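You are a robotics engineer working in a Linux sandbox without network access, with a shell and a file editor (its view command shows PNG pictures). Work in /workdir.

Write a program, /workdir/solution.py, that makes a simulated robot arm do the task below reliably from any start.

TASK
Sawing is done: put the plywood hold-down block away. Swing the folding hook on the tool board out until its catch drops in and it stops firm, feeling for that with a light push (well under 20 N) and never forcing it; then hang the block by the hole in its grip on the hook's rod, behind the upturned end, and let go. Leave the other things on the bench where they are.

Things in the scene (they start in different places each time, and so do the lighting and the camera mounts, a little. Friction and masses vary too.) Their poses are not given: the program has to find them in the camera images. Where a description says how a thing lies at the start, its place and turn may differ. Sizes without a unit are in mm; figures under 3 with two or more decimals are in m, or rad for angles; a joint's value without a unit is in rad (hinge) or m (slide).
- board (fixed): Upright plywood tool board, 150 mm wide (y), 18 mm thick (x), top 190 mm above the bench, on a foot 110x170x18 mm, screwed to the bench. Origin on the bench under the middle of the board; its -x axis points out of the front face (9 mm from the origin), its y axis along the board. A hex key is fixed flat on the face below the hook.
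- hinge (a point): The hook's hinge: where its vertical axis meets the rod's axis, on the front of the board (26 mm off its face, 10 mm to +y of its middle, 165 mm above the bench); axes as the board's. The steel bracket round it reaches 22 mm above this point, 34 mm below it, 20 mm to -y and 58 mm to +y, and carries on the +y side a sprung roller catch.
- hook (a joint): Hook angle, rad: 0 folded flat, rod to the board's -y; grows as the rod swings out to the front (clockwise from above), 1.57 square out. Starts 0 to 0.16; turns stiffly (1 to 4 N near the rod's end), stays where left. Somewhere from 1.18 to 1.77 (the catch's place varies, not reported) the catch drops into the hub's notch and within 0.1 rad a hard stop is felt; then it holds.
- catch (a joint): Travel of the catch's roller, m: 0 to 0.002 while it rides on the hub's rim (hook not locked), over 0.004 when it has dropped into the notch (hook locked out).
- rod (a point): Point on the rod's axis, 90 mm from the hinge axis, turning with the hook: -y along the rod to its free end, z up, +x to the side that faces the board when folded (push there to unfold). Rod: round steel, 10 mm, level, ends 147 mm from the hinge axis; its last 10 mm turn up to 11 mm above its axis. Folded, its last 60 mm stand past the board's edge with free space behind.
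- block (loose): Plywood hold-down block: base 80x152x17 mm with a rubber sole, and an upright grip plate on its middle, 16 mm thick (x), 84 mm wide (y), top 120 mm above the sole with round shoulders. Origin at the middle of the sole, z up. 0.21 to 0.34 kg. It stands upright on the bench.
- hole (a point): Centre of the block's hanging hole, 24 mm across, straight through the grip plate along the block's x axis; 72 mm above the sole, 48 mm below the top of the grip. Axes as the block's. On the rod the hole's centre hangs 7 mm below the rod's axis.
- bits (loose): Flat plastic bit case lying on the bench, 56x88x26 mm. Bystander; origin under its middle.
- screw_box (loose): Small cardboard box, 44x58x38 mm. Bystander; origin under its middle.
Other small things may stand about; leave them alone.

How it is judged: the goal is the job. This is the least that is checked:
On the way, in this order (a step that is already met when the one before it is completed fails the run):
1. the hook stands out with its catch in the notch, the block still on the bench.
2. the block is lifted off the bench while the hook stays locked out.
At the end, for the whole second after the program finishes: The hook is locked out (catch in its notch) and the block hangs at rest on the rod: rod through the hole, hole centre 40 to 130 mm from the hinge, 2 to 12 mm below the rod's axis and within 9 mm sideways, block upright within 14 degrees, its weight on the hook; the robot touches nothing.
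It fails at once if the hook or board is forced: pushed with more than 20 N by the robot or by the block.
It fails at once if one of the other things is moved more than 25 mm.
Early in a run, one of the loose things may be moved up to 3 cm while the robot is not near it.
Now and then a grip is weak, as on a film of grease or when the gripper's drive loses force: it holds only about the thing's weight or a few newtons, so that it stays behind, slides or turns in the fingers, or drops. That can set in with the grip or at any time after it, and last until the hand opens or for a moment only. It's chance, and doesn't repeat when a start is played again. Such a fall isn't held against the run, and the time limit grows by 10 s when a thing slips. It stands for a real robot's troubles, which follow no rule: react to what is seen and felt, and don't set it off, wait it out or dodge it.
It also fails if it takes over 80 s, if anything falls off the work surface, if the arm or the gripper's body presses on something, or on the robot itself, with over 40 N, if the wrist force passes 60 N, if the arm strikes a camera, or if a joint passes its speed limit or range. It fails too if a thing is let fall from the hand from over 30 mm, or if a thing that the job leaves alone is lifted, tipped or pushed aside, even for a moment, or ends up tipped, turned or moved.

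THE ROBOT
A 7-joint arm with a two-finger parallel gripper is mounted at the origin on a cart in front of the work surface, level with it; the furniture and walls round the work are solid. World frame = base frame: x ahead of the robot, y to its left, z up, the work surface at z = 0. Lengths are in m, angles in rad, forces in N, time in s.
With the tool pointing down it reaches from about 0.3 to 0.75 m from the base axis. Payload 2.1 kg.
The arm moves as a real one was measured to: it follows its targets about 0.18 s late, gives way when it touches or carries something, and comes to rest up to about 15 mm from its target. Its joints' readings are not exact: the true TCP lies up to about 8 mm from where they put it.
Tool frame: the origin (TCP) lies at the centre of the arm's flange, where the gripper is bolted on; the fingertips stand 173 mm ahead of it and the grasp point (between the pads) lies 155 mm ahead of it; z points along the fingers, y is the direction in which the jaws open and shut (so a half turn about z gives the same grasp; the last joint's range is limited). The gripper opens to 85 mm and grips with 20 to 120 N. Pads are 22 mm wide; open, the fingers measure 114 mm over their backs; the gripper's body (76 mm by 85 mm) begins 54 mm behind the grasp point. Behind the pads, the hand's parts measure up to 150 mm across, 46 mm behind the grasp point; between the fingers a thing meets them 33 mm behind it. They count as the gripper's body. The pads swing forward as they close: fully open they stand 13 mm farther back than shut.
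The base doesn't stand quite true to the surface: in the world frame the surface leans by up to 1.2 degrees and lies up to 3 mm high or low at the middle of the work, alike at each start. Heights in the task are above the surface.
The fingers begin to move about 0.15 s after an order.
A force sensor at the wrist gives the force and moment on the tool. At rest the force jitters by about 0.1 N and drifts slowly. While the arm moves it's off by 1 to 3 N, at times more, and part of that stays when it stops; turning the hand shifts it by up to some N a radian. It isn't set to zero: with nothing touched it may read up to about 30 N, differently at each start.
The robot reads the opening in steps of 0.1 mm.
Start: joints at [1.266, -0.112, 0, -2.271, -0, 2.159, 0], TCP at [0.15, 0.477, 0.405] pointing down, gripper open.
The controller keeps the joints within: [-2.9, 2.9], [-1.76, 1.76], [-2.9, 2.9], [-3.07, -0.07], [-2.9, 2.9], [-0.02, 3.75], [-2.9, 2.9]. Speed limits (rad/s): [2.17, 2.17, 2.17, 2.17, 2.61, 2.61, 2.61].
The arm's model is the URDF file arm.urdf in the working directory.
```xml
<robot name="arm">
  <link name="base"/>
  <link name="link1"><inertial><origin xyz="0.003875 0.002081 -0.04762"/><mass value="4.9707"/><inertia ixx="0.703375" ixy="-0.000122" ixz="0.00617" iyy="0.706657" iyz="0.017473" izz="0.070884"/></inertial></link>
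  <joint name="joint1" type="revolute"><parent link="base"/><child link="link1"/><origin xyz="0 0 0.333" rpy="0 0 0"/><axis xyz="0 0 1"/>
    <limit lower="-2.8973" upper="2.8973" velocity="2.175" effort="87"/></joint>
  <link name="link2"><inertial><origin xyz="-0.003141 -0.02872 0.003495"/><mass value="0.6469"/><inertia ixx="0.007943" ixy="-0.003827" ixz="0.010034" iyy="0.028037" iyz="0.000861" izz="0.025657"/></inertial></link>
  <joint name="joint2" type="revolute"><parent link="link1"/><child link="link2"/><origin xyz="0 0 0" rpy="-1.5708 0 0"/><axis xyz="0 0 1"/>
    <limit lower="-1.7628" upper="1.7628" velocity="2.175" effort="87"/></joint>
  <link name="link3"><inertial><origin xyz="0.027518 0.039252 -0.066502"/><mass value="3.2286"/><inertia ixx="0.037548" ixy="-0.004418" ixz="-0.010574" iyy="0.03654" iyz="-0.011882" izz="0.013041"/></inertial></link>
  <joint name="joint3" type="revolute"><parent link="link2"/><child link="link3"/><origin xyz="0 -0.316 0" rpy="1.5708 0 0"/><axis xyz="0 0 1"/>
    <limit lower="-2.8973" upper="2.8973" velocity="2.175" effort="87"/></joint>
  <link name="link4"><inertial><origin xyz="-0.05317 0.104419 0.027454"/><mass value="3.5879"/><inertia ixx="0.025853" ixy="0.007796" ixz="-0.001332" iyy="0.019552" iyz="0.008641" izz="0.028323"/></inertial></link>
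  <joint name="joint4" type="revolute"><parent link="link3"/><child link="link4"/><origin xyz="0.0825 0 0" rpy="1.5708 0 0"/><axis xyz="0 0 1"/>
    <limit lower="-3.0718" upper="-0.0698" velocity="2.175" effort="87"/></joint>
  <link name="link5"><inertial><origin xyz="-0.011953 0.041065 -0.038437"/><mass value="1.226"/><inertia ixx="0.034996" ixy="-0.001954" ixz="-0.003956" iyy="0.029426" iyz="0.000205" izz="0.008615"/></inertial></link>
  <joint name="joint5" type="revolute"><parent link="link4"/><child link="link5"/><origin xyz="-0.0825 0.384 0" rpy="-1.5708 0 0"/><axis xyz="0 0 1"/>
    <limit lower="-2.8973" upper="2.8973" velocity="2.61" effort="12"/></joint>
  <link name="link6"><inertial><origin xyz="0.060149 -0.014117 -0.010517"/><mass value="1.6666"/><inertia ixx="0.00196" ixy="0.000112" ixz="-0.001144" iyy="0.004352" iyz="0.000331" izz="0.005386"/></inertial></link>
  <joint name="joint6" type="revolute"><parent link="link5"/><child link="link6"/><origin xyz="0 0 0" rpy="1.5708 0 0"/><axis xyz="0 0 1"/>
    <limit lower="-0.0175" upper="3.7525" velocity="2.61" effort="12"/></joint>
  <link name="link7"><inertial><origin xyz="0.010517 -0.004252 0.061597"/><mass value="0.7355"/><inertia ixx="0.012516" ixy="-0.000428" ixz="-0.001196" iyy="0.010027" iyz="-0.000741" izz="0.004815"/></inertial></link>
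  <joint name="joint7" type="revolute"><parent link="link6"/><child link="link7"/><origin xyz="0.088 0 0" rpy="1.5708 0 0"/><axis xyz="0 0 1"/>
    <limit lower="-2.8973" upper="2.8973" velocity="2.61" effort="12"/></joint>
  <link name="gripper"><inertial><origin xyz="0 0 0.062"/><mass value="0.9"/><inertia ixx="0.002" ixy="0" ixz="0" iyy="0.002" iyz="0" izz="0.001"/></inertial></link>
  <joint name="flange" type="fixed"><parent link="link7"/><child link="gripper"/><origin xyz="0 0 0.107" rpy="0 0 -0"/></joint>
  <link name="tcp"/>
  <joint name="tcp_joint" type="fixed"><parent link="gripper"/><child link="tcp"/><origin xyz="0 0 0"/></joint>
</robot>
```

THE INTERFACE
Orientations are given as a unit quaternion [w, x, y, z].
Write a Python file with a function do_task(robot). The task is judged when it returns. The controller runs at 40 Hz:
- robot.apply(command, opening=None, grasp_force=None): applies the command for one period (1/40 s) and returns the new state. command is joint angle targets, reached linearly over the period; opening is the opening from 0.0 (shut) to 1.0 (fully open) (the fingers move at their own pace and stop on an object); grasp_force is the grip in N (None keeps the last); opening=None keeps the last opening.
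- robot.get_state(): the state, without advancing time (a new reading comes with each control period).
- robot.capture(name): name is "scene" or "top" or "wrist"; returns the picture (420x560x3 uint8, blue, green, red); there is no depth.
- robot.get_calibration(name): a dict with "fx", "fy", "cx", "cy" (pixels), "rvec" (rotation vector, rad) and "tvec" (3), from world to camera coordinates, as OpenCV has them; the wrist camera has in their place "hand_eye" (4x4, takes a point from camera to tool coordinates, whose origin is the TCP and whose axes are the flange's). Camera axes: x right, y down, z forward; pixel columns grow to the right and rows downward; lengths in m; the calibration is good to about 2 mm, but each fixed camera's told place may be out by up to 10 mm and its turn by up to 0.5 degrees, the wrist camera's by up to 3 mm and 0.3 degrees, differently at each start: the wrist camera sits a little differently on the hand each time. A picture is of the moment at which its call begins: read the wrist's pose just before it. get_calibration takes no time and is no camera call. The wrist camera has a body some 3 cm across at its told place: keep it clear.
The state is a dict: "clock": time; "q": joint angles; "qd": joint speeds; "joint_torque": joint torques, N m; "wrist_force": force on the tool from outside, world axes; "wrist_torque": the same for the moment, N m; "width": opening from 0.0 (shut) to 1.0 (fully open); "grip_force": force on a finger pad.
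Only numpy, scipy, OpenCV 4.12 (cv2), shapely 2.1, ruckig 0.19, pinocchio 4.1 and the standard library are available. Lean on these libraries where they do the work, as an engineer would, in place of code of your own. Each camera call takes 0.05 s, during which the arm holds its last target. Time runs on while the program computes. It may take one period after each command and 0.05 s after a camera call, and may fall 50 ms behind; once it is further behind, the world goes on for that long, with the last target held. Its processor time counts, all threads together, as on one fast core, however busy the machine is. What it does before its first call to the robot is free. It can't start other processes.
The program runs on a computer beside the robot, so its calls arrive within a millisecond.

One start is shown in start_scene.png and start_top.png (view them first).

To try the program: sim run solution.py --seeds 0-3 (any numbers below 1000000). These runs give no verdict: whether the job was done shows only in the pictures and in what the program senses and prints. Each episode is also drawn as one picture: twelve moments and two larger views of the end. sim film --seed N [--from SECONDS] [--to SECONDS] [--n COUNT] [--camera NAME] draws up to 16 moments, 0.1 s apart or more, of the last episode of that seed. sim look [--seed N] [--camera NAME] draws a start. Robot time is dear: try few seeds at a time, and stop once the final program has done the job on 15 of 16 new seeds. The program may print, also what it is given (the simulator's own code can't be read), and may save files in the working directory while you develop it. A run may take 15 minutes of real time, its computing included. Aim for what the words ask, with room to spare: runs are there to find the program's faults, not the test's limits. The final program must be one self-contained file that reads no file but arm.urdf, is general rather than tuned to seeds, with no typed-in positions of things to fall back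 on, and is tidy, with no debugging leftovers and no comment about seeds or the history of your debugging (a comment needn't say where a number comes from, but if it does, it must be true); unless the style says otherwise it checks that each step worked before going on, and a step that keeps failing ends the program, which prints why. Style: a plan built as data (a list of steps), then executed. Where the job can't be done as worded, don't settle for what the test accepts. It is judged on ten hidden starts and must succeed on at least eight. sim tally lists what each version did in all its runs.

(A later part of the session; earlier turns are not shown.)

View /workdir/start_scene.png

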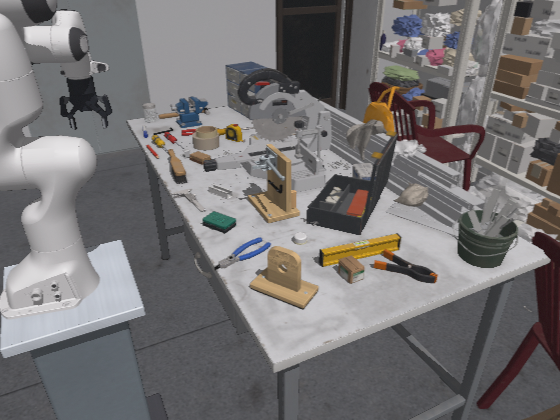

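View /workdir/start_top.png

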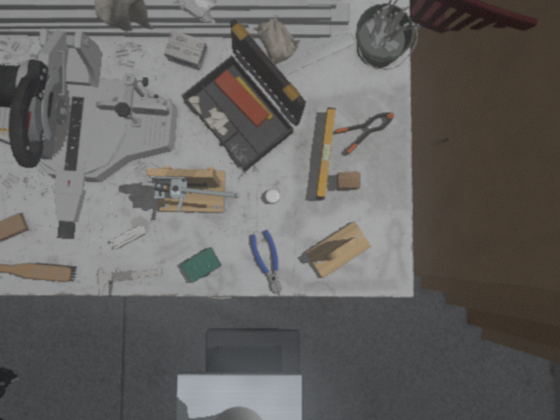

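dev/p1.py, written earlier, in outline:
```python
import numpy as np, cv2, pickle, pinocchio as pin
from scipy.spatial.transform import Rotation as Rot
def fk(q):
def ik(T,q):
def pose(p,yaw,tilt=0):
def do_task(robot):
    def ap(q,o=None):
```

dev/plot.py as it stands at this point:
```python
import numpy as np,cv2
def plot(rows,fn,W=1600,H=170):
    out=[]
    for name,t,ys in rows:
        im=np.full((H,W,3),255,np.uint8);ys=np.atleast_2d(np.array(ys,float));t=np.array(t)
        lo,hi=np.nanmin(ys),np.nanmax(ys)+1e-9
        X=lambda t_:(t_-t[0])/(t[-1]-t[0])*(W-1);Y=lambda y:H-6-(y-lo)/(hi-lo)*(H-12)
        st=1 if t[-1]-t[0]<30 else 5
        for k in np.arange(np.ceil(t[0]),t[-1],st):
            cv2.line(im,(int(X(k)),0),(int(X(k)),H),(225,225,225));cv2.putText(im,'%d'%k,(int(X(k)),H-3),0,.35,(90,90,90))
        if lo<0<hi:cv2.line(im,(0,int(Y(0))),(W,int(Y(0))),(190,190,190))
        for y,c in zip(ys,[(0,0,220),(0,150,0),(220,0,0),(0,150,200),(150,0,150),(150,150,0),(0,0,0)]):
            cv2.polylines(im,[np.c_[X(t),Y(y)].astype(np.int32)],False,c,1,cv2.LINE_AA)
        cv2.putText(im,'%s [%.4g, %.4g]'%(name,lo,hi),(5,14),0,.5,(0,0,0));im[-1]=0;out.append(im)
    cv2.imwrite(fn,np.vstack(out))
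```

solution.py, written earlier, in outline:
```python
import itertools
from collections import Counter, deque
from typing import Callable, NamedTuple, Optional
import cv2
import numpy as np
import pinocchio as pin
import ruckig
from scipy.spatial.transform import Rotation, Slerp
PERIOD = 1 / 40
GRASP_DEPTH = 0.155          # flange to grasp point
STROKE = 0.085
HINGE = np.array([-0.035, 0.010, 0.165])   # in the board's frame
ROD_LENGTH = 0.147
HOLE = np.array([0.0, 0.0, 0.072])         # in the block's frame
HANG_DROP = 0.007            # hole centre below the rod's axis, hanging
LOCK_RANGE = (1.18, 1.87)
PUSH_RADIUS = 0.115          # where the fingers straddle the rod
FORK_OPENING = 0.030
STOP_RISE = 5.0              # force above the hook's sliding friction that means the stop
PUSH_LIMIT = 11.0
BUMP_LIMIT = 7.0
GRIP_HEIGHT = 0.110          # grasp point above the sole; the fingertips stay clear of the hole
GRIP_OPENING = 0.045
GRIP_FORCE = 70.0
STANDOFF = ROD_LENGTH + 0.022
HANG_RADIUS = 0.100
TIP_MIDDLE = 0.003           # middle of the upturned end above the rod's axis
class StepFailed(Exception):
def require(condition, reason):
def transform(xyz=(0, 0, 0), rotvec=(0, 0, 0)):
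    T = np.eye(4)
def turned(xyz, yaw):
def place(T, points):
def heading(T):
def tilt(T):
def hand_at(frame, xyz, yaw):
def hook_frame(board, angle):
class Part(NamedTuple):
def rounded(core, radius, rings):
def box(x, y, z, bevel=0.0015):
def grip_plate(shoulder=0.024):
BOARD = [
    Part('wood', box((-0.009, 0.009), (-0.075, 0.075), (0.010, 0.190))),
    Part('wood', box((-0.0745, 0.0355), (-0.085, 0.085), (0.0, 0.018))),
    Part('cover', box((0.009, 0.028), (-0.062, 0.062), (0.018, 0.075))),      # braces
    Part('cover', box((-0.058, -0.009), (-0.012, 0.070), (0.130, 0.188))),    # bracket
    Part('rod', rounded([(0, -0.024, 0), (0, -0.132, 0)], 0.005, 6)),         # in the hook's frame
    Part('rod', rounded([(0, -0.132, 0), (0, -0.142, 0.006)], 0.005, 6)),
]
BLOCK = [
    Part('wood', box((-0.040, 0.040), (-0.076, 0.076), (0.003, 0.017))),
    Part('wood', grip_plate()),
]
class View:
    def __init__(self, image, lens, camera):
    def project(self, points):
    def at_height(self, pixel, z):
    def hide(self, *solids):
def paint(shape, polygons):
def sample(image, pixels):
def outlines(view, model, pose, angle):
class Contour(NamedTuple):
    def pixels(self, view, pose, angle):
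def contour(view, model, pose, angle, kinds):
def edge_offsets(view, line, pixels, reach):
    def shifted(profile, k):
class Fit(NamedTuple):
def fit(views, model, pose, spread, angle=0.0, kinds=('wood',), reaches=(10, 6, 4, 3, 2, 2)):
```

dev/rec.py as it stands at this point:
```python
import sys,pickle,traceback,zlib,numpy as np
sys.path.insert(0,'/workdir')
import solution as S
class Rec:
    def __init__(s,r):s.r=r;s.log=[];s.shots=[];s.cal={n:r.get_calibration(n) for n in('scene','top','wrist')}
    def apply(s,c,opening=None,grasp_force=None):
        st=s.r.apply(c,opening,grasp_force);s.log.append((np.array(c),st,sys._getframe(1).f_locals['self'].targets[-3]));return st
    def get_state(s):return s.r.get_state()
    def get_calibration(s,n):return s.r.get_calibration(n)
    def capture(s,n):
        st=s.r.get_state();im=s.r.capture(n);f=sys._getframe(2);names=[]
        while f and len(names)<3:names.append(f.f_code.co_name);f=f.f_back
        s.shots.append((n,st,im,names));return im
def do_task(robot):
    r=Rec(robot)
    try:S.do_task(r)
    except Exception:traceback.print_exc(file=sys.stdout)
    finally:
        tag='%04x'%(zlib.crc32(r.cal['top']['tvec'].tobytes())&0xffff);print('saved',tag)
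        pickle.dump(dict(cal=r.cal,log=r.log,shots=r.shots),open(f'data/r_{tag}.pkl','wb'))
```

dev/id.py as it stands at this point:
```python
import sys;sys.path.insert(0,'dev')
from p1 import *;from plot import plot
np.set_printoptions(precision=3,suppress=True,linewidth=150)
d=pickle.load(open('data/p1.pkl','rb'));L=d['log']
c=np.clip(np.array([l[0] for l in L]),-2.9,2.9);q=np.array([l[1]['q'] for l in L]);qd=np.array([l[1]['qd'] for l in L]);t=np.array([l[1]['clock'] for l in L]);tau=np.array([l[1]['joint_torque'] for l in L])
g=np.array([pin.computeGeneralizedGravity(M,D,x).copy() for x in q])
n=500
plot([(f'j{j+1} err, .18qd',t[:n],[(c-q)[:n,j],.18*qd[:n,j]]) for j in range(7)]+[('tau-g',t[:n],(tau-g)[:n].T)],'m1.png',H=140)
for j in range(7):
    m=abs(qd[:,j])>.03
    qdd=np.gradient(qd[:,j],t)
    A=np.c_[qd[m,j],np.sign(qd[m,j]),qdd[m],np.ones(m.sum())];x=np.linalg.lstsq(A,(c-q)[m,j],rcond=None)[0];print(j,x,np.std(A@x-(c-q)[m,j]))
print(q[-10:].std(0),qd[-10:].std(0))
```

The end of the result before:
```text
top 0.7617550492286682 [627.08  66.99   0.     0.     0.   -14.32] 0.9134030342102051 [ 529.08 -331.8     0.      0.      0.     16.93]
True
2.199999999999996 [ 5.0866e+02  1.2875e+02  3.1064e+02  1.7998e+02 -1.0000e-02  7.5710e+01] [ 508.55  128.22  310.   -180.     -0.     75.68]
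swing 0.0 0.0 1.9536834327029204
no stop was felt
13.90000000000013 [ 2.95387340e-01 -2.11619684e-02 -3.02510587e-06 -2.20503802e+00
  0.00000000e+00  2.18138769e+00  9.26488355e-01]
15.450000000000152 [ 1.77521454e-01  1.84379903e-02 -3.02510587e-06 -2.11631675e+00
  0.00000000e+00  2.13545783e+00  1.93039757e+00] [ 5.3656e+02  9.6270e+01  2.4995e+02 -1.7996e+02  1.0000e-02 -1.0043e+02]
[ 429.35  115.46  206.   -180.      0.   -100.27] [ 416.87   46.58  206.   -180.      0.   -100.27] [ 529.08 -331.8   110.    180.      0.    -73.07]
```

```bash
cd /workdir; time sim run dev/rec.py --seeds 0
```

```text
seed 0: ran (22.63 s, 0.33 s of it while the program computed)
  peaks (forces smoothed over 0.04 s; joint_speed as a share of its limit): {'wrist_N': 9.7, 'joint_speed': 0.55}
  printed:
    find_things 0.0
    top 0.757494330406189 [627.08  66.99   0.     0.     0.   -14.32] 0.91258305311203 [ 531.64 -334.39    0.      0.      0.     19.79]
    measure_board 0.0
    hook [629.16  67.41   5.81  -0.06  -0.63 -10.71] 0.122 0.12337061833347496 0.8679867986798679 0.8900414937759336
    swing_hook 4.0
    swing 5.003833846814635 10.631226890950375 1.2907911623009067
    confirm_lock 12.2
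    hook [624.59  61.95  24.86  -0.03  -3.37 -10.45] 1.266791162300907 1.277995992499899 0.748015873015873 0.6002304147465438
    measure_block 16.6
    block 0.9104326963424683 [ 532.12 -359.63   -0.11   -0.5    -0.12   20.13] [ 531.94 -357.69   -3.36   -1.06    1.21   20.14] 0.5942350332594235
    FAILED the block does not match its picture
    saved dee8
seed 0 drawn, picture: /workdir/pics/film_3_0.png
1 run

real	0m42.746s
user	0m0.052s
sys	0m0.004s
```

```bash
cd /workdir; cat > dev/lib.py <<'E'
import sys,pickle;sys.path[:0]=['.','dev']
import numpy as np,cv2,solution as S
from solution import *
from p1 import fk
from plot import plot
np.set_printoptions(precision=2,suppress=True,linewidth=190)
def show(p):return np.r_[p[:3,3]*1e3,np.degrees(Rotation.from_matrix(p[:3,:3]).as_euler('xyz'))].round(2)
def load(tag):return pickle.load(open(f'data/r_{tag}.pkl','rb'))
def mkview(d,i):
    n,st,im,names=d['shots'][i]
    class R:
        get_state=lambda s:st
        get_calibration=lambda s,n:d['cal'][n]
        capture=lambda s,n:im
    a=Arm(R());a.hold=lambda t:None
    v=a.look() if n=='wrist' else a.overview();v.image=im;v.hand=a.hand;return v
def draw(view,items,k=2):
    im=view.image.copy();im[view.hidden>0,0]=np.minimum(im[view.hidden>0,0].astype(int)+70,255)
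    im=cv2.resize(im,None,fx=k,fy=k,interpolation=cv2.INTER_CUBIC)
    for model,pose,angle in items:
        c=contour(view,model,pose,angle,('wood','rod'))
        if len(c.points):
            px=c.pixels(view,pose,angle);off,found=edge_offsets(view,c,px,2)
            for p,o,f in zip(px,off,found):
                cv2.circle(im,tuple(np.round(((p+.5)*k-.5)*8).astype(int)),8,(0,255,0) if f and abs(o)<1 else (0,0,255),-1,shift=3)
    return im
def traces(d,t0=0,t1=99,fn='m2.png'):
    L=[l for l in d['log'] if t0<=l[1]['clock']<=t1];t=[l[1]['clock'] for l in L];g=[0,0,.155,1]
    P=np.array([(fk(l[1]['q'])@g)[:3] for l in L]);R=np.array([(fk(l[2])@g)[:3] for l in L]);F=np.array([l[1]['wrist_force'] for l in L])
    plot([('pos',t,(P-P[0]).T),('err mm',t,np.clip((P-R).T*1e3,-6,6)),('F',t,(F-F[0]).T),('M',t,np.array([l[1]['wrist_torque']-L[0][1]['wrist_torque'] for l in L]).T),('gap/grip',t,[[l[1]['width']*85 for l in L],[l[1]['grip_force'] for l in L]])],fn,H=200)
def grid(ims,c,fn='m1.png'):
    ims=ims+[ims[0]*0]*(-len(ims)%c);cv2.imwrite(fn,np.vstack([np.hstack(ims[i:i+c]) for i in range(0,len(ims),c)]))
def P(x,y,z,a,b,c):
    T=np.eye(4);T[:3,3]=np.array([x,y,z])/1e3;T[:3,:3]=Rotation.from_euler('xyz',[a,b,c],degrees=True).as_matrix();return T
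E
cat > dev/t3.py <<'E'
from lib import *
d=load('dee8');traces(d);ims=[]
for i in range(1,9):
    v=mkview(d,i)
    m,p,a=(BOARD,P(629.16,67.41,5.81,-.06,-.63,-10.71),.123 if i<3 else 1.28) if i<6 else (BLOCK,P(532,-359,0,0,0,20.1),0)
    s,p=best_match(v,m,[p],[0],.02)
    f=fit([v],m,p,ON_BENCH,a);print(i,show(f.pose),f.support,d['shots'][i][1]['qd'])
    ims.append(draw(v,[(m,f.pose,a)],1.2))
grid(ims,3)
E
python3 dev/t3.py
```

View /workdir/m1.png

View /workdir/m2.png

```text
1 [629.47  67.52   4.61   0.02  -0.47 -10.62] 0.9942857142857143 [-0.    0.    0.    0.   -0.    0.01  0.  ]
2 [628.13  64.32   2.93   0.03  -0.43 -10.61] 0.9615384615384616 [-0.    0.   -0.   -0.01  0.   -0.    0.  ]
3 [627.3   61.67   1.99  -0.2    0.14 -10.59] 0.9927007299270073 [ 0.    0.    0.    0.   -0.   -0.   -0.01]
4 [624.75  61.3    2.39  -0.19   0.06 -10.48] 0.9949494949494949 [-0.  0. -0. -0. -0. -0. -0.]
5 [622.31  60.73   5.25  -0.38  -0.35 -10.53] 1.0 [ 0.  0.  0.  0. -0.  0.  0.]
6 [ 532.13 -359.63   -0.11   -0.5    -0.12   20.13] 1.0 [ 0. -0.  0. -0.  0. -0.  0.]
7 [ 530.87 -356.02   -1.53   -0.34    0.97   20.23] 0.9828571428571429 [-0.  0. -0.  0.  0. -0.  0.]
8 [ 532.94 -357.75   -0.09   -0.4     0.08   20.24] 1.0 [-0. -0.  0. -0. -0.  0.  0.]
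```

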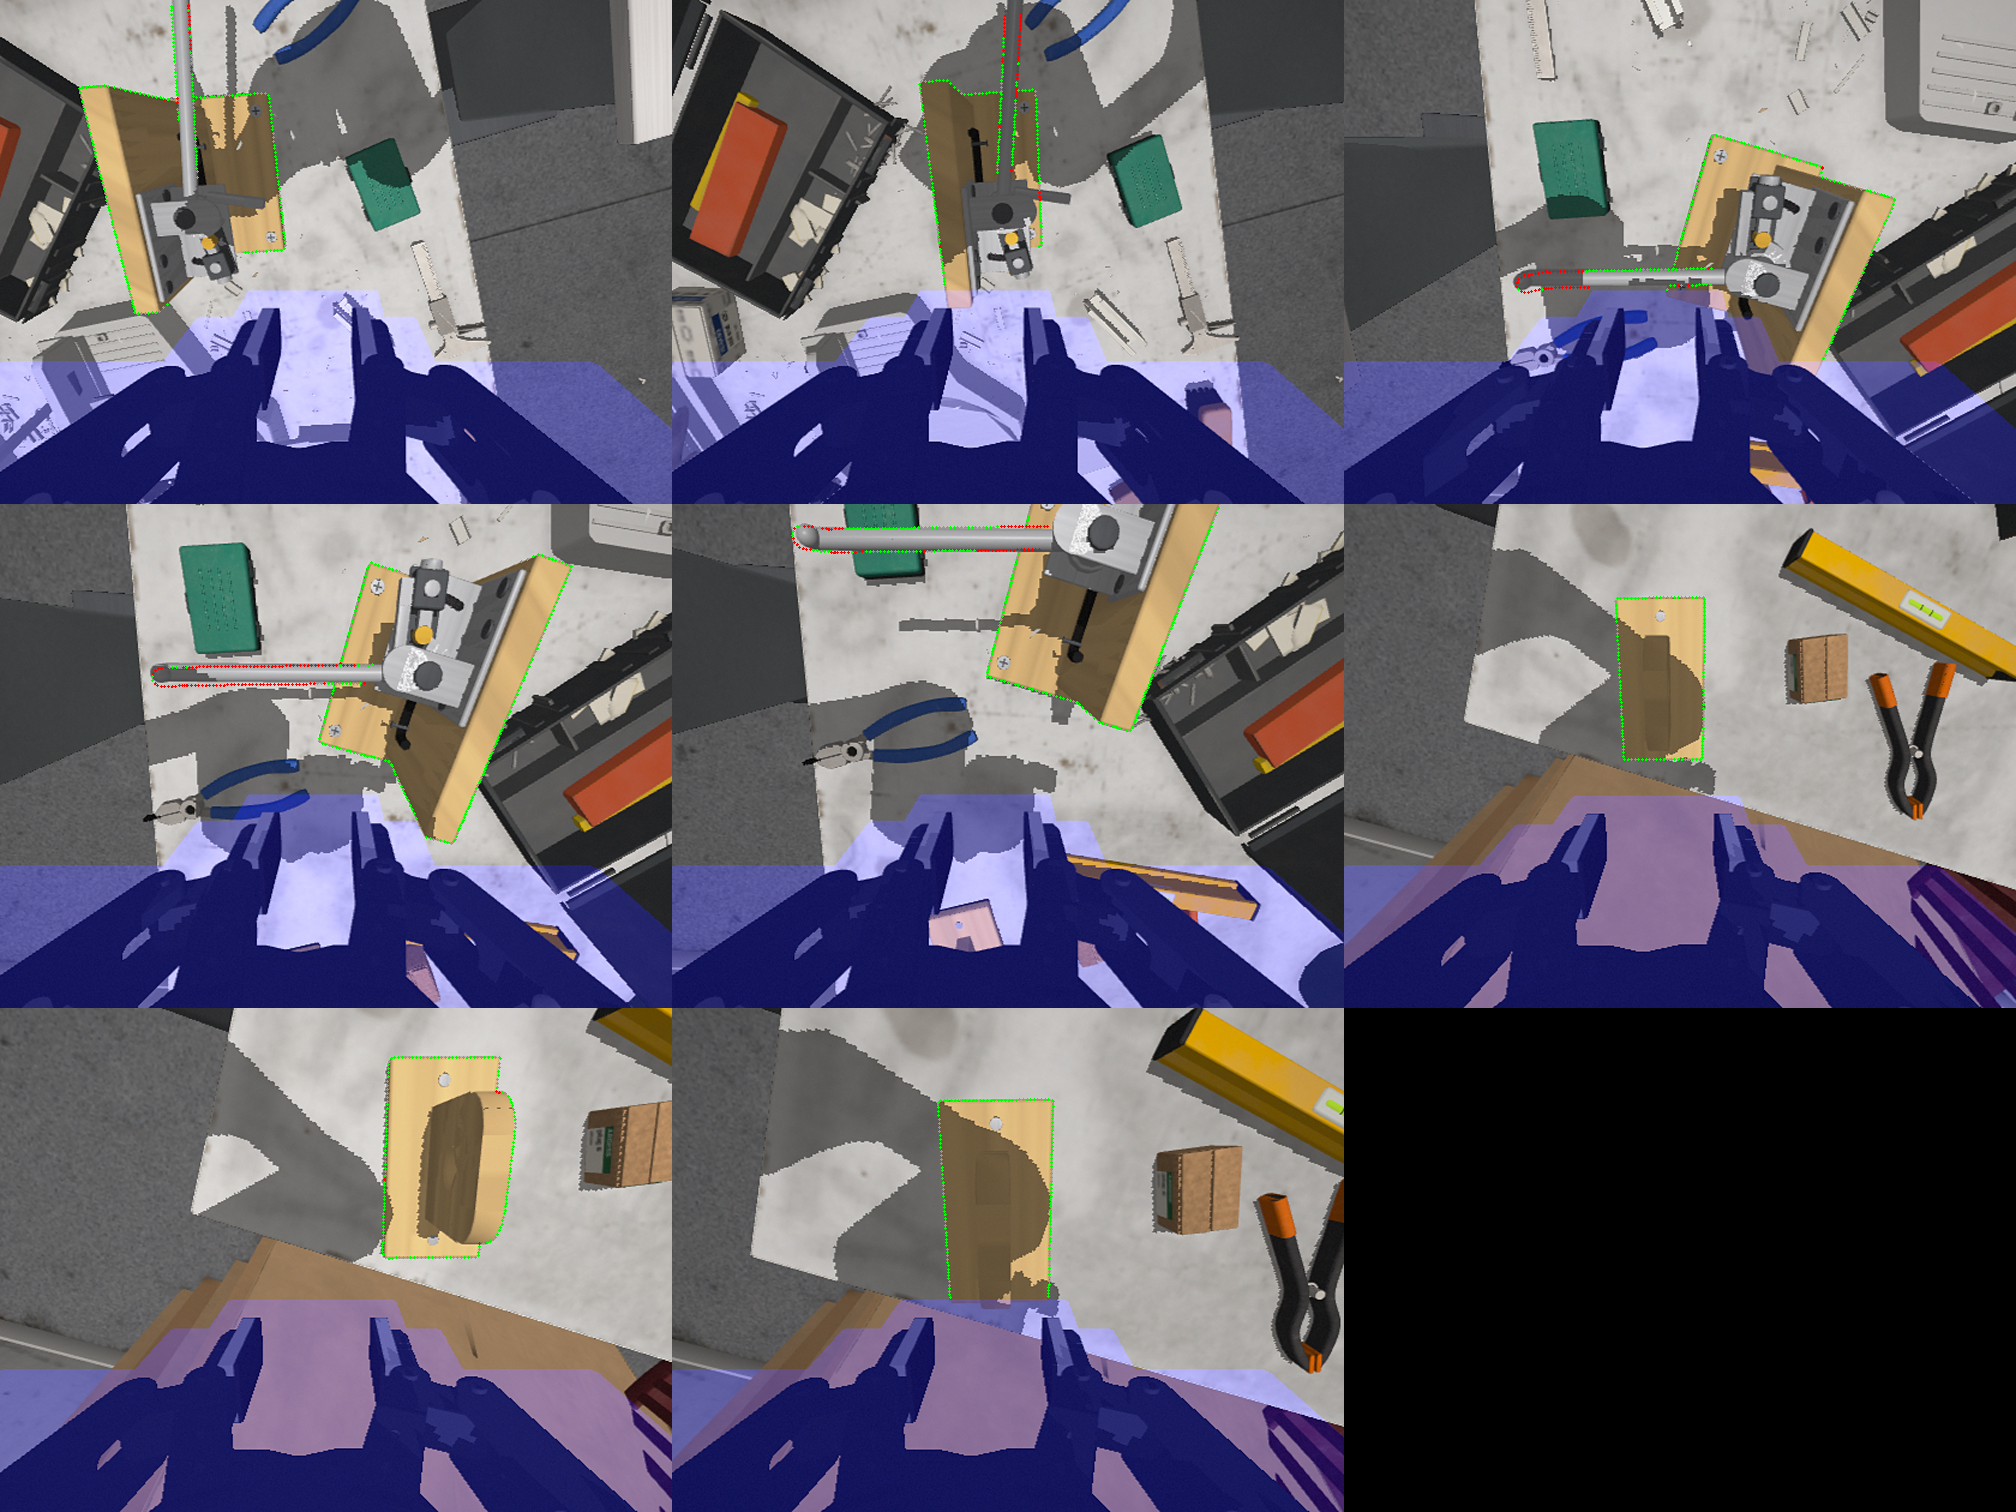

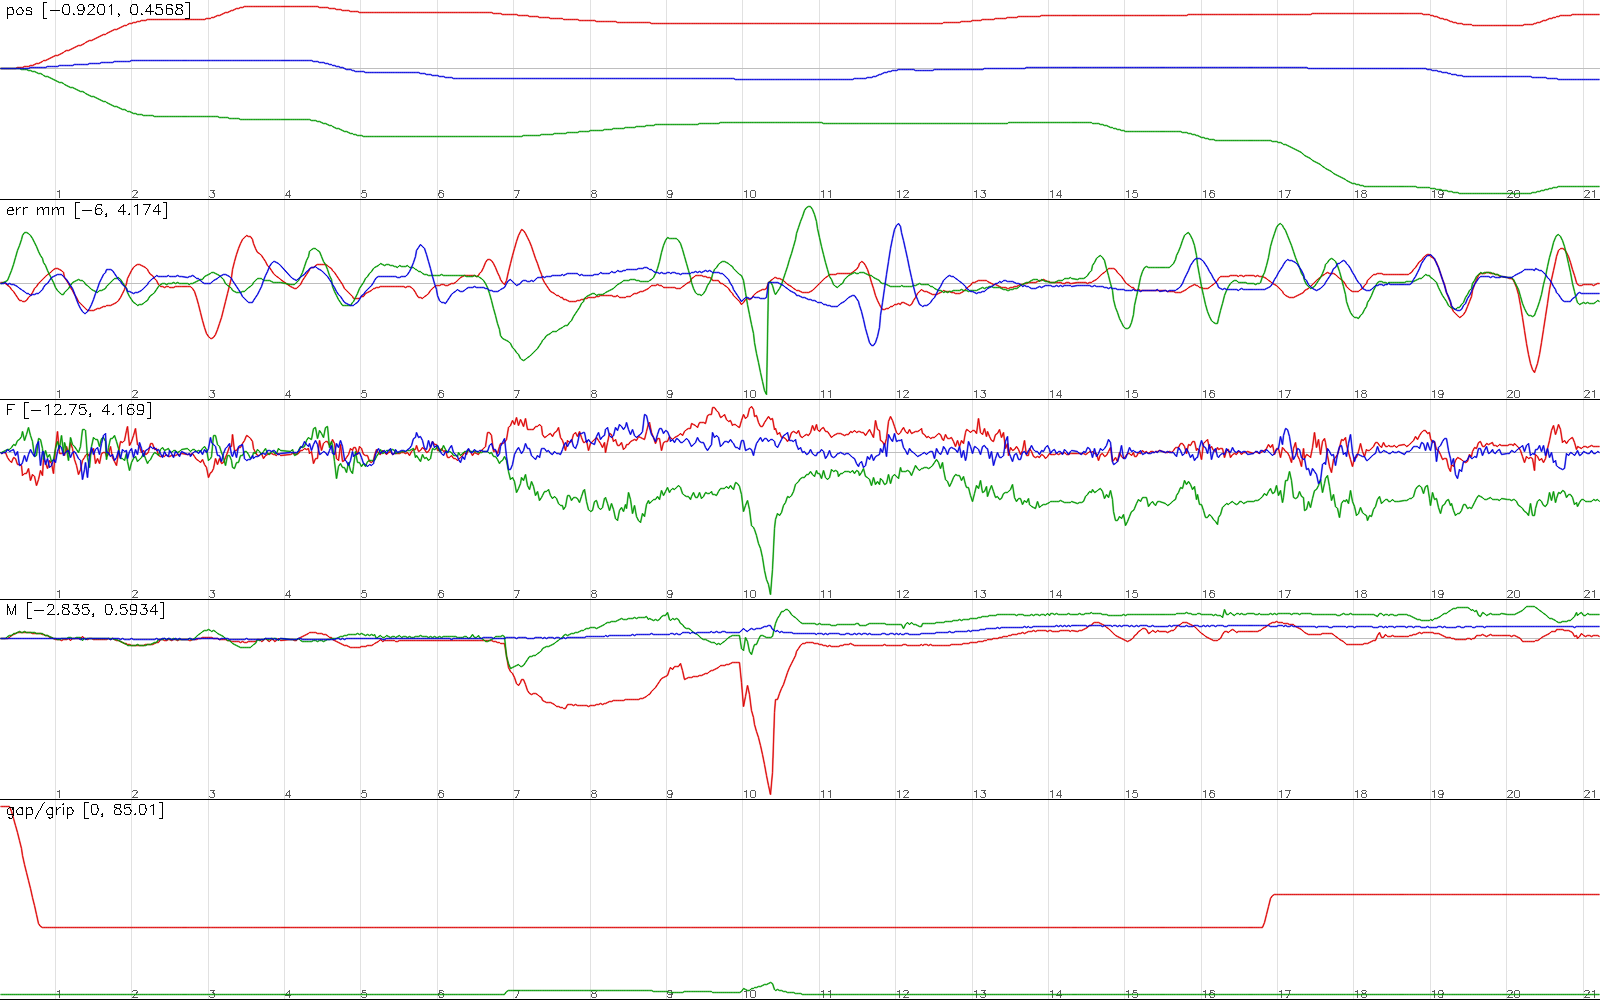

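```bash
cd /workdir; cat > dev/t4.py <<'E'
from lib import *
from scipy.optimize import least_squares
d=load('dee8');p1=pickle.load(open('data/p1.pkl','rb'))
d['shots']+=[('wrist',s,im,[]) for s,im in p1['shots']]
obs=[]
for i in list(range(1,14))+list(range(16,22)):
    v=mkview(d,i);isb=i<6 or 9<=i<16
    m,p,a=(BOARD,P(629.16,67.41,3,-.06,-.3,-10.71),.123 if i<3 or i>8 else 1.28) if isb else (BLOCK,P(532,-357,0,0,0,20.1),0)
    s,p=best_match(v,m,[p],[0],.02)
    f=fit([v],m,p,(.02,.02,.02,.1,.1,.1,.1),a);print(i,show(f.pose),round(f.support,2))
    c=contour(v,m,f.pose,a,('wood',));px=c.pixels(v,f.pose,a);off,ok=edge_offsets(v,c,px,2);ok&=abs(off)<1
    obs.append((isb,v,d['shots'][i][1]['q'],c.points[ok],c.normals[ok],(px+c.normals*off[:,None])[ok]))
HE=d['cal']['wrist']['hand_eye']
def run(sj,sh,sf=1e-6):
    def res(x,sep=False):
        r=[]
        for isb,v,q,X,n,u in obs:
            o=x[13:19] if isb else x[19:25]
            T=(P(629,67,3,0,0,-10.7) if isb else P(532,-357,0,0,0,20))@transform(o[:3],o[3:])
            C=fk(q+x[:7])@HE@transform(x[7:10],x[10:13]);p=place(np.linalg.inv(C)@T,X)
            r.append((((p[:,:2]/p[:,2:]*v.focal*(1+x[25])+v.centre)-u)*n).sum(1))
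        return r if sep else np.r_[np.concatenate(r),x[:7]/sj,x[7:13]/sh,x[25]/sf]
    x=least_squares(res,np.zeros(26),x_scale=.01).x
    print('j deg',np.degrees(x[:7]),'he',x[7:10]*1e3,np.degrees(x[10:13]),'f',x[25]*100);print('  ',x[13:16]*1e3,np.degrees(x[16:19]),x[19:22]*1e3,np.degrees(x[22:25]));print('  ',np.array([np.sqrt((r**2).mean()) for r in res(x,1)]))
H=np.array([.002]*3+[.004]*3)
run(np.array([1e-6]*6+[.03]),1e-6)
run(np.array([1e-6]*6+[.03]),H)
run(np.array([.005]*4+[.02,.02,.03]),H)
run(np.array([.005]*4+[.02,.02,.03]),H,.01)
E
python3 dev/t4.py
```

```text
1 [629.47  67.52   4.59   0.03  -0.46 -10.62] 0.99
2 [628.11  64.29   2.74   0.03  -0.41 -10.61] 0.95
3 [627.55  61.73  -1.78  -0.16   0.8  -10.57] 1.0
4 [624.74  61.29   2.37  -0.2    0.07 -10.48] 0.99
5 [622.03  60.47   2.2   -0.33   0.11 -10.5 ] 1.0
6 [ 532.14 -359.65   -0.3    -1.07   -0.2    20.16] 1.0
7 [ 530.87 -356.02   -1.56   -0.36    0.98   20.23] 0.98
8 [ 532.86 -357.79   -0.16   -0.58    0.62   20.25] 1.0
9 [628.99  63.73   2.14  -0.67  -0.47 -10.68] 1.0
10 [628.79  64.79   3.64  -0.67  -0.47 -10.56] 1.0
11 [622.49  67.27   0.1   -0.17  -0.13 -10.4 ] 0.96
12 [623.53  65.27   3.83   0.4    0.03 -10.44] 0.89
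13 [621.75  64.36   1.69  -0.81  -0.24 -10.57] 0.9
16 [ 530.97 -353.89   -0.16    0.16    0.02   20.21] 1.0
17 [ 532.04 -352.98    0.04   -1.19    0.31   19.92] 1.0
18 [ 531.15 -353.54    0.54   -0.77    0.15   20.28] 1.0
19 [ 531.21 -353.55    0.5    -0.78    0.14   20.28] 1.0
20 [ 531.31 -353.1     0.43   -0.17   -0.54   20.29] 1.0
21 [ 531.22 -353.62    0.23   -0.15   -0.44   20.26] 0.99
j deg [ 0.    0.    0.   -0.    0.   -0.    1.02] he [-0. -0. -0.] [0. 0. 0.] f -2.2620099476435292e-05
   [-2.94 -4.58  4.16] [ 0.35 -0.56 -0.65] [0.25 1.94 0.71] [-1.28  0.36 -0.75]
   [2.73 2.16 1.9  2.08 1.47 2.32 2.03 2.17 1.57 1.84 1.94 1.98 3.46 0.76 1.78 1.   0.98 1.32 0.91]
j deg [ 0.   -0.    0.    0.    0.    0.    1.88] he [-1.31 -2.71  0.34] [0.09 0.18 0.12] f 1.195645080565456e-08
   [-2.23 -5.63 -0.27] [ 0.12 -0.18 -1.67] [ 0.98  1.32 -1.  ] [-0.68  0.45 -1.72]
   [0.88 0.52 0.46 0.38 0.37 0.54 0.52 0.44 0.78 1.5  0.68 0.39 0.77 0.68 0.82 0.25 0.25 0.36 0.25]
j deg [-0.   -0.19 -0.15 -0.21  0.65 -0.2   1.22] he [-1.9  -2.33 -0.95] [0.06 0.25 0.14] f -2.7686659048683074e-07
   [-6.02 -3.77 -0.12] [ 0.39  0.23 -1.59] [1.04 4.53 0.64] [-0.11  0.29 -1.55]
   [0.19 0.25 0.32 0.23 0.17 0.2  0.39 0.25 0.23 0.29 0.26 0.36 0.29 0.19 0.32 0.23 0.23 0.21 0.18]
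j deg [-0.   -0.3  -0.16 -0.24  0.66 -0.23  1.22] he [-1.8  -2.59  0.5 ] [0.01 0.24 0.13] f -0.6044358797727846
   [-6.02 -3.85  0.46] [ 0.42  0.17 -1.61] [1.01 4.48 1.73] [-0.09  0.17 -1.56]
   [0.18 0.26 0.31 0.23 0.18 0.22 0.4  0.23 0.16 0.22 0.22 0.31 0.28 0.18 0.31 0.21 0.21 0.21 0.18]
```

```bash
cd /workdir; cat dev/t4.py | sed -e 's/^run(.*$//' -e 's/^    print(.j deg.*$/    return x/' -e 's/;print(i,show(f.pose),round(f.support,2))//' > dev/t5.py; cat >> dev/t5.py <<'E'
x=run(np.array([.005]*4+[.02,.02,.03]),H)
B=P(629,67,3,0,0,-10.7)@transform(x[13:16],x[16:19]);V=[]
for isb,v,q,*_ in obs:
    v.camera=fk(q+x[:7])@HE@transform(x[7:10],x[10:13]);v.inverse=np.linalg.inv(v.camera)
    if isb:V.append(v)
pickle.dump((B,V),open('data/cal0.pkl','wb'))
ims=[]
for vs,a in (([V[0],V[1]]+V[5:],.123),(V[2:5],1.28)):
    f=fit(vs,BOARD,B,(1e-5,)*6+(.05,),a,('rod',),(4,3,2,2));print(f.angle,f.support)
    g=fit(vs,BOARD,B,(.005,.005,.005,1e-5,1e-5,1e-5,.05),a,('rod',),(4,3,2,2));print(g.angle,g.support,show(np.linalg.inv(B)@g.pose))
    rays=[]
    for v in vs:
        im=draw(v,[(BOARD,B,f.angle)],6);u=((v.project(place(hook_frame(B,f.angle),(0,-.125,0)))+.5)*6).astype(int)
        ims.append(cv2.getRectSubPix(im,(400,400),tuple(map(float,u))))
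        u0=v.project(place(B,HINGE+(0,.018,0)))
        m=((v.chroma>.36)&(v.warmth>70)).astype(np.uint8);n,l,st,c=cv2.connectedComponentsWithStats(m);k=[i for i in range(1,n) if np.linalg.norm(c[i]-u0)<40 and st[i,4]>10]
        for i in k:
            print(st[i,4],[(place(np.linalg.inv(B),v.at_height(c[i],place(B,HINGE)[2]+dz))-HINGE)*1e3 for dz in (0,.005,.01)])
        ims.append(cv2.getRectSubPix(cv2.resize(v.image,None,fx=6,fy=6,interpolation=cv2.INTER_CUBIC),(400,400),tuple(map(float,u0*6))))
grid(ims,5)
E
python3 dev/t5.py
```

View /workdir/m1.png

```text
0.13003553748422936 0.8783333333333333
0.13005102481673475 0.9010067114093959 [-0.09 -0.74  0.29  0.   -0.   -0.  ]
15 [array([-3.51, 20.26, -0.15]), array([-2.44, 17.05,  4.87]), array([-1.37, 13.83,  9.9 ])]
1.2957868181305112 0.8625954198473282
1.296687381376381 0.8914728682170543 [-0.41 -0.25  0.5   0.   -0.   -0.  ]
```

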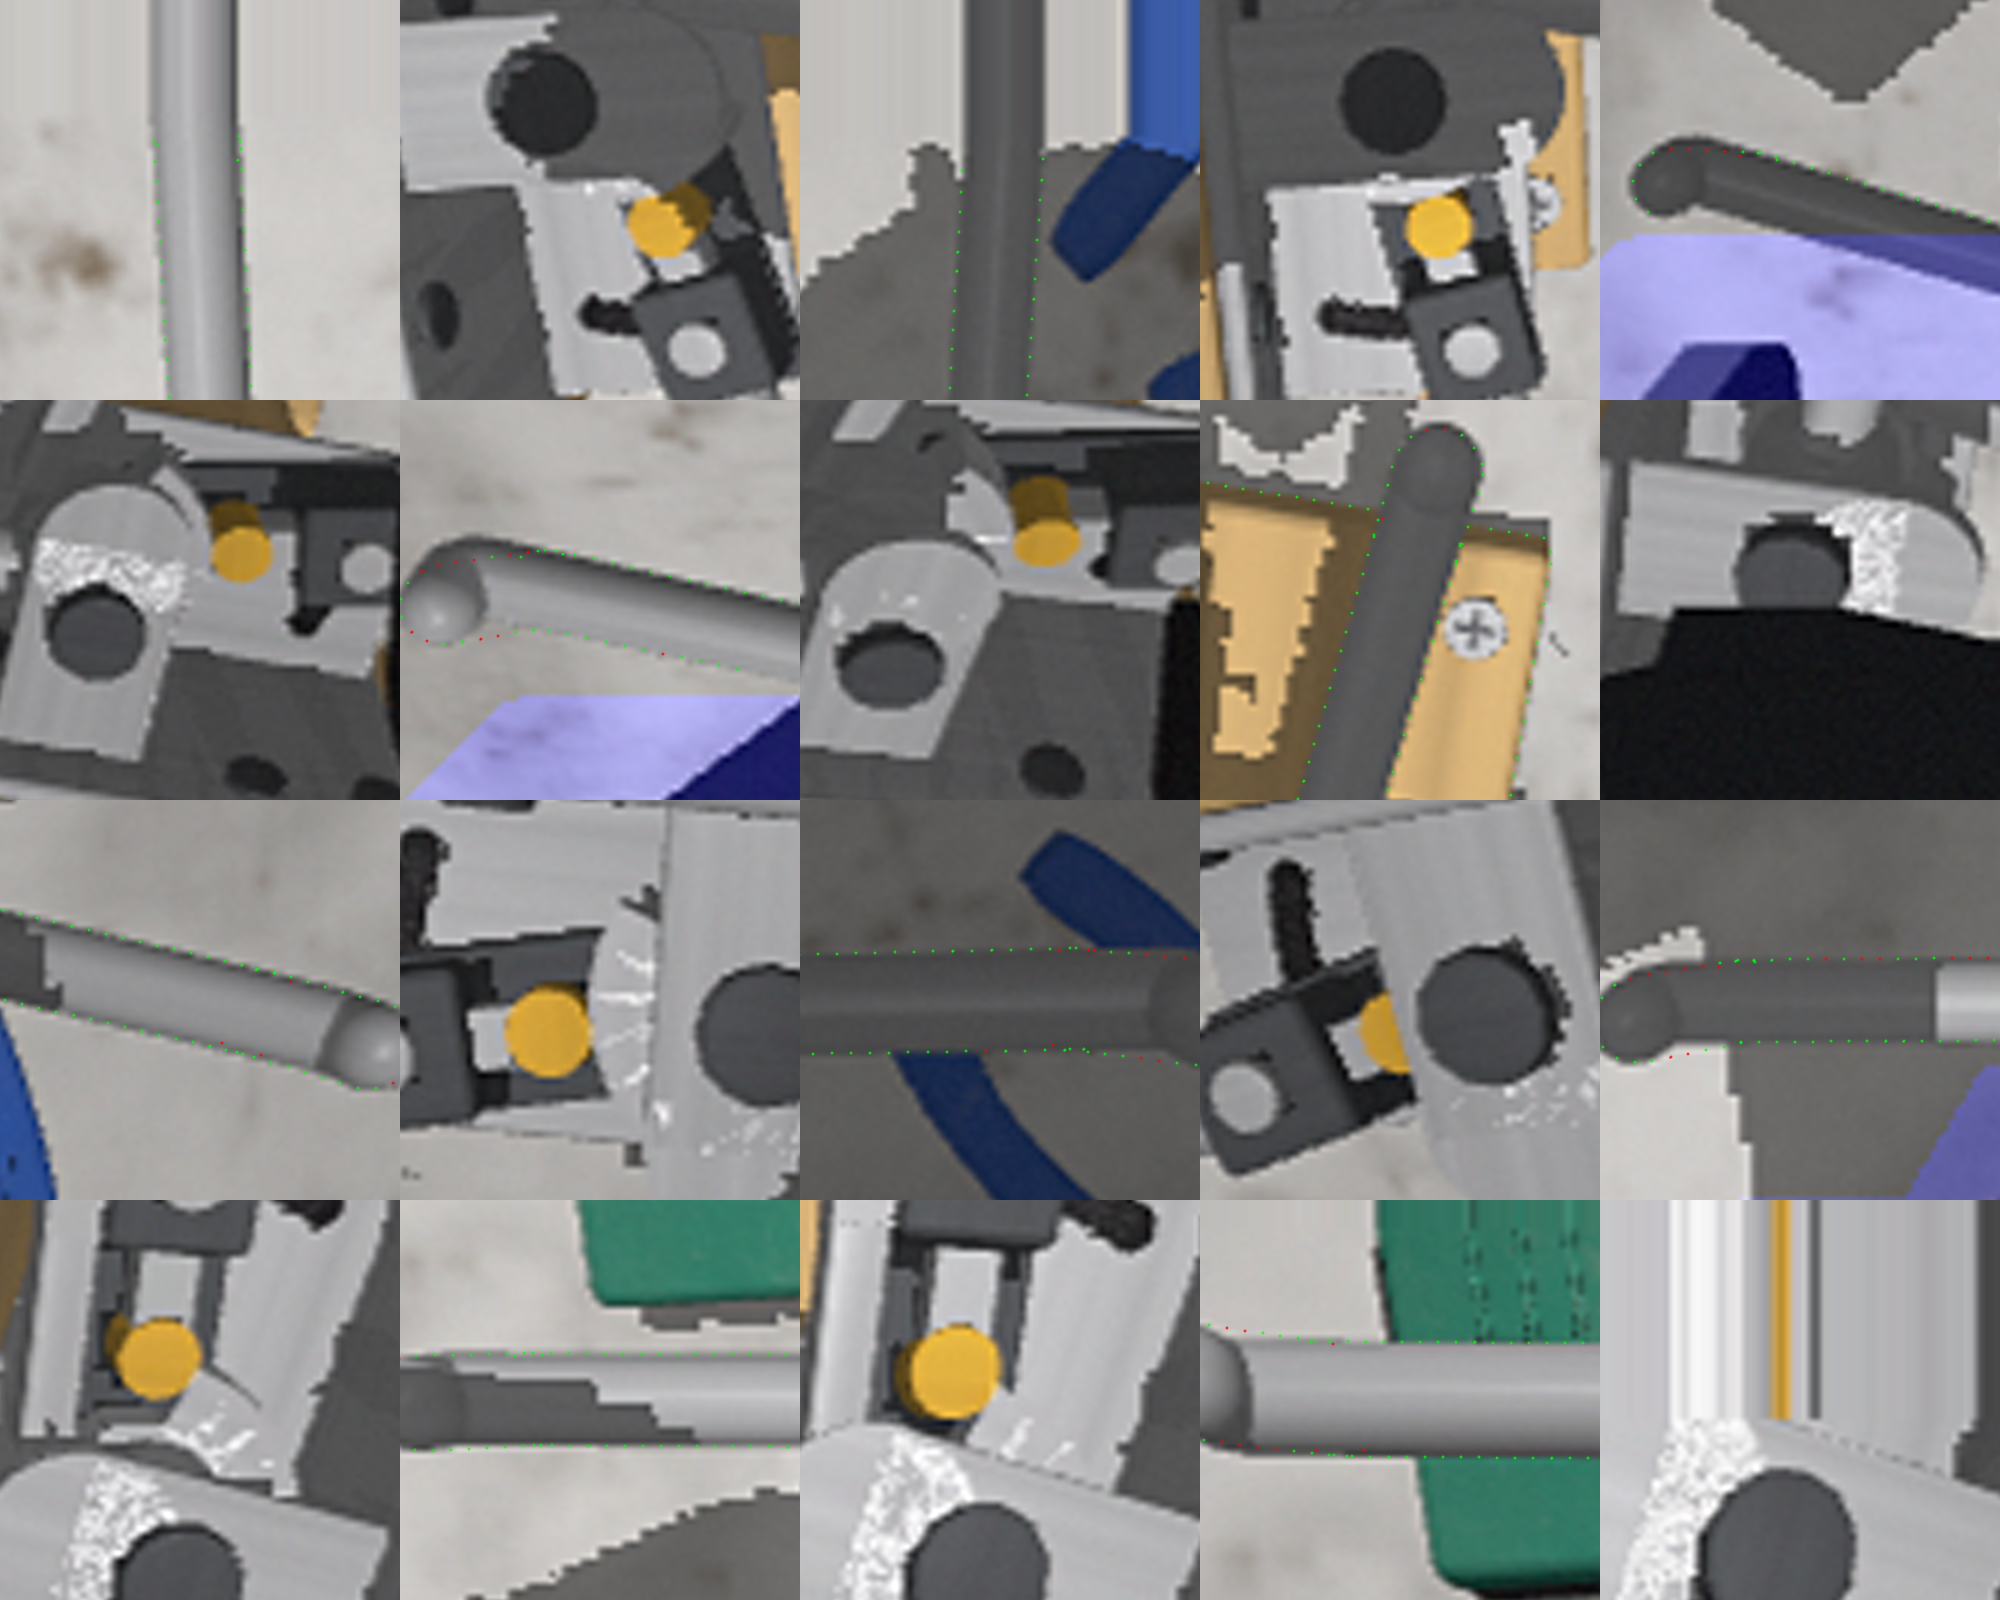

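```bash
cd /workdir; cat > dev/t6.py <<'E'
from lib import *
B,V=pickle.load(open('data/cal0.pkl','rb'))
for j,v in enumerate(V):
    u0=v.project(place(B,HINGE+(0,.018,0)))
    m=((v.warmth>.62*v.colour[...,2])&(v.warmth>40)).astype(np.uint8);n,l,st,c=cv2.connectedComponentsWithStats(m);k=[i for i in range(1,n) if np.linalg.norm(c[i]-u0)<40 and st[i,4]>10]
    for i in k:
        ps=[(place(np.linalg.inv(B),v.at_height(c[i],place(B,HINGE)[2]+dz))-HINGE)*1e3 for dz in (-.003,0,.003,.006)]
        print(j,st[i,4],[p[:2] for p in ps],np.array([np.hypot(*p[:2]) for p in ps]),v.colour[int(c[i][1]),int(c[i][0])])
    w=v.wood>0;print('   wood sat',np.percentile((v.warmth/v.colour[...,2].clip(1))[w],[5,50,95,99]))
E
python3 dev/t6.py
```

```text
0 108 [array([-8.23, 22.32]), array([-9.33, 21.55]), array([-10.42,  20.77]), array([-11.52,  19.99])] [23.79 23.48 23.24 23.07] [ 66.07 171.44 217.18]
   wood sat [0.39 0.42 0.43 0.47]
1 88 [array([-5.24, 22.79]), array([-5.25, 21.97]), array([-5.26, 21.16]), array([-5.27, 20.34])] [23.39 22.59 21.8  21.01] [ 67.56 187.46 229.37]
   wood sat [0.36 0.41 0.46 0.68]
2 154 [array([-6.65, 21.22]), array([-7.56, 21.83]), array([-8.47, 22.44]), array([-9.38, 23.05])] [22.24 23.1  23.98 24.88] [ 60.06 162.   206.36]
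   wood sat [0.37 0.42 0.44 0.67]
3 202 [array([-6.07, 19.4 ]), array([-6.72, 19.17]), array([-7.38, 18.93]), array([-8.04, 18.7 ])] [20.32 20.31 20.32 20.36] [ 65.2  179.   221.93]
   wood sat [0.39 0.41 0.44 0.65]
   wood sat [0.4  0.42 0.43 0.46]
5 99 [array([-9.79, 22.12]), array([-11.41,  21.25]), array([-13.04,  20.37]), array([-14.66,  19.5 ])] [24.19 24.12 24.19 24.39] [ 50.96 144.   183.56]
   wood sat [0.4  0.42 0.45 0.67]
6 123 [array([-14.18,  20.44]), array([-17.26,  19.02]), array([-20.33,  17.59]), array([-23.4 ,  16.17])] [24.88 25.68 26.88 28.44] [ 40.73 104.   132.63]
   wood sat [0.39 0.42 0.45 0.65]
   wood sat [0.38 0.43 0.45 0.5 ]
8 170 [array([-4.05, 23.77]), array([-3.61, 23.51]), array([-3.17, 23.25]), array([-2.74, 22.98])] [24.12 23.79 23.46 23.14] [ 54.8  159.33 205.58]
   wood sat [0.41 0.43 0.49 0.53]
9 61 [array([-4.19, 23.56]), array([-3.55, 21.61]), array([-2.91, 19.66]), array([-2.26, 17.71])] [23.93 21.9  19.87 17.85] [ 53.92 146.69 185.24]
   wood sat [0.41 0.42 0.45 0.51]
```

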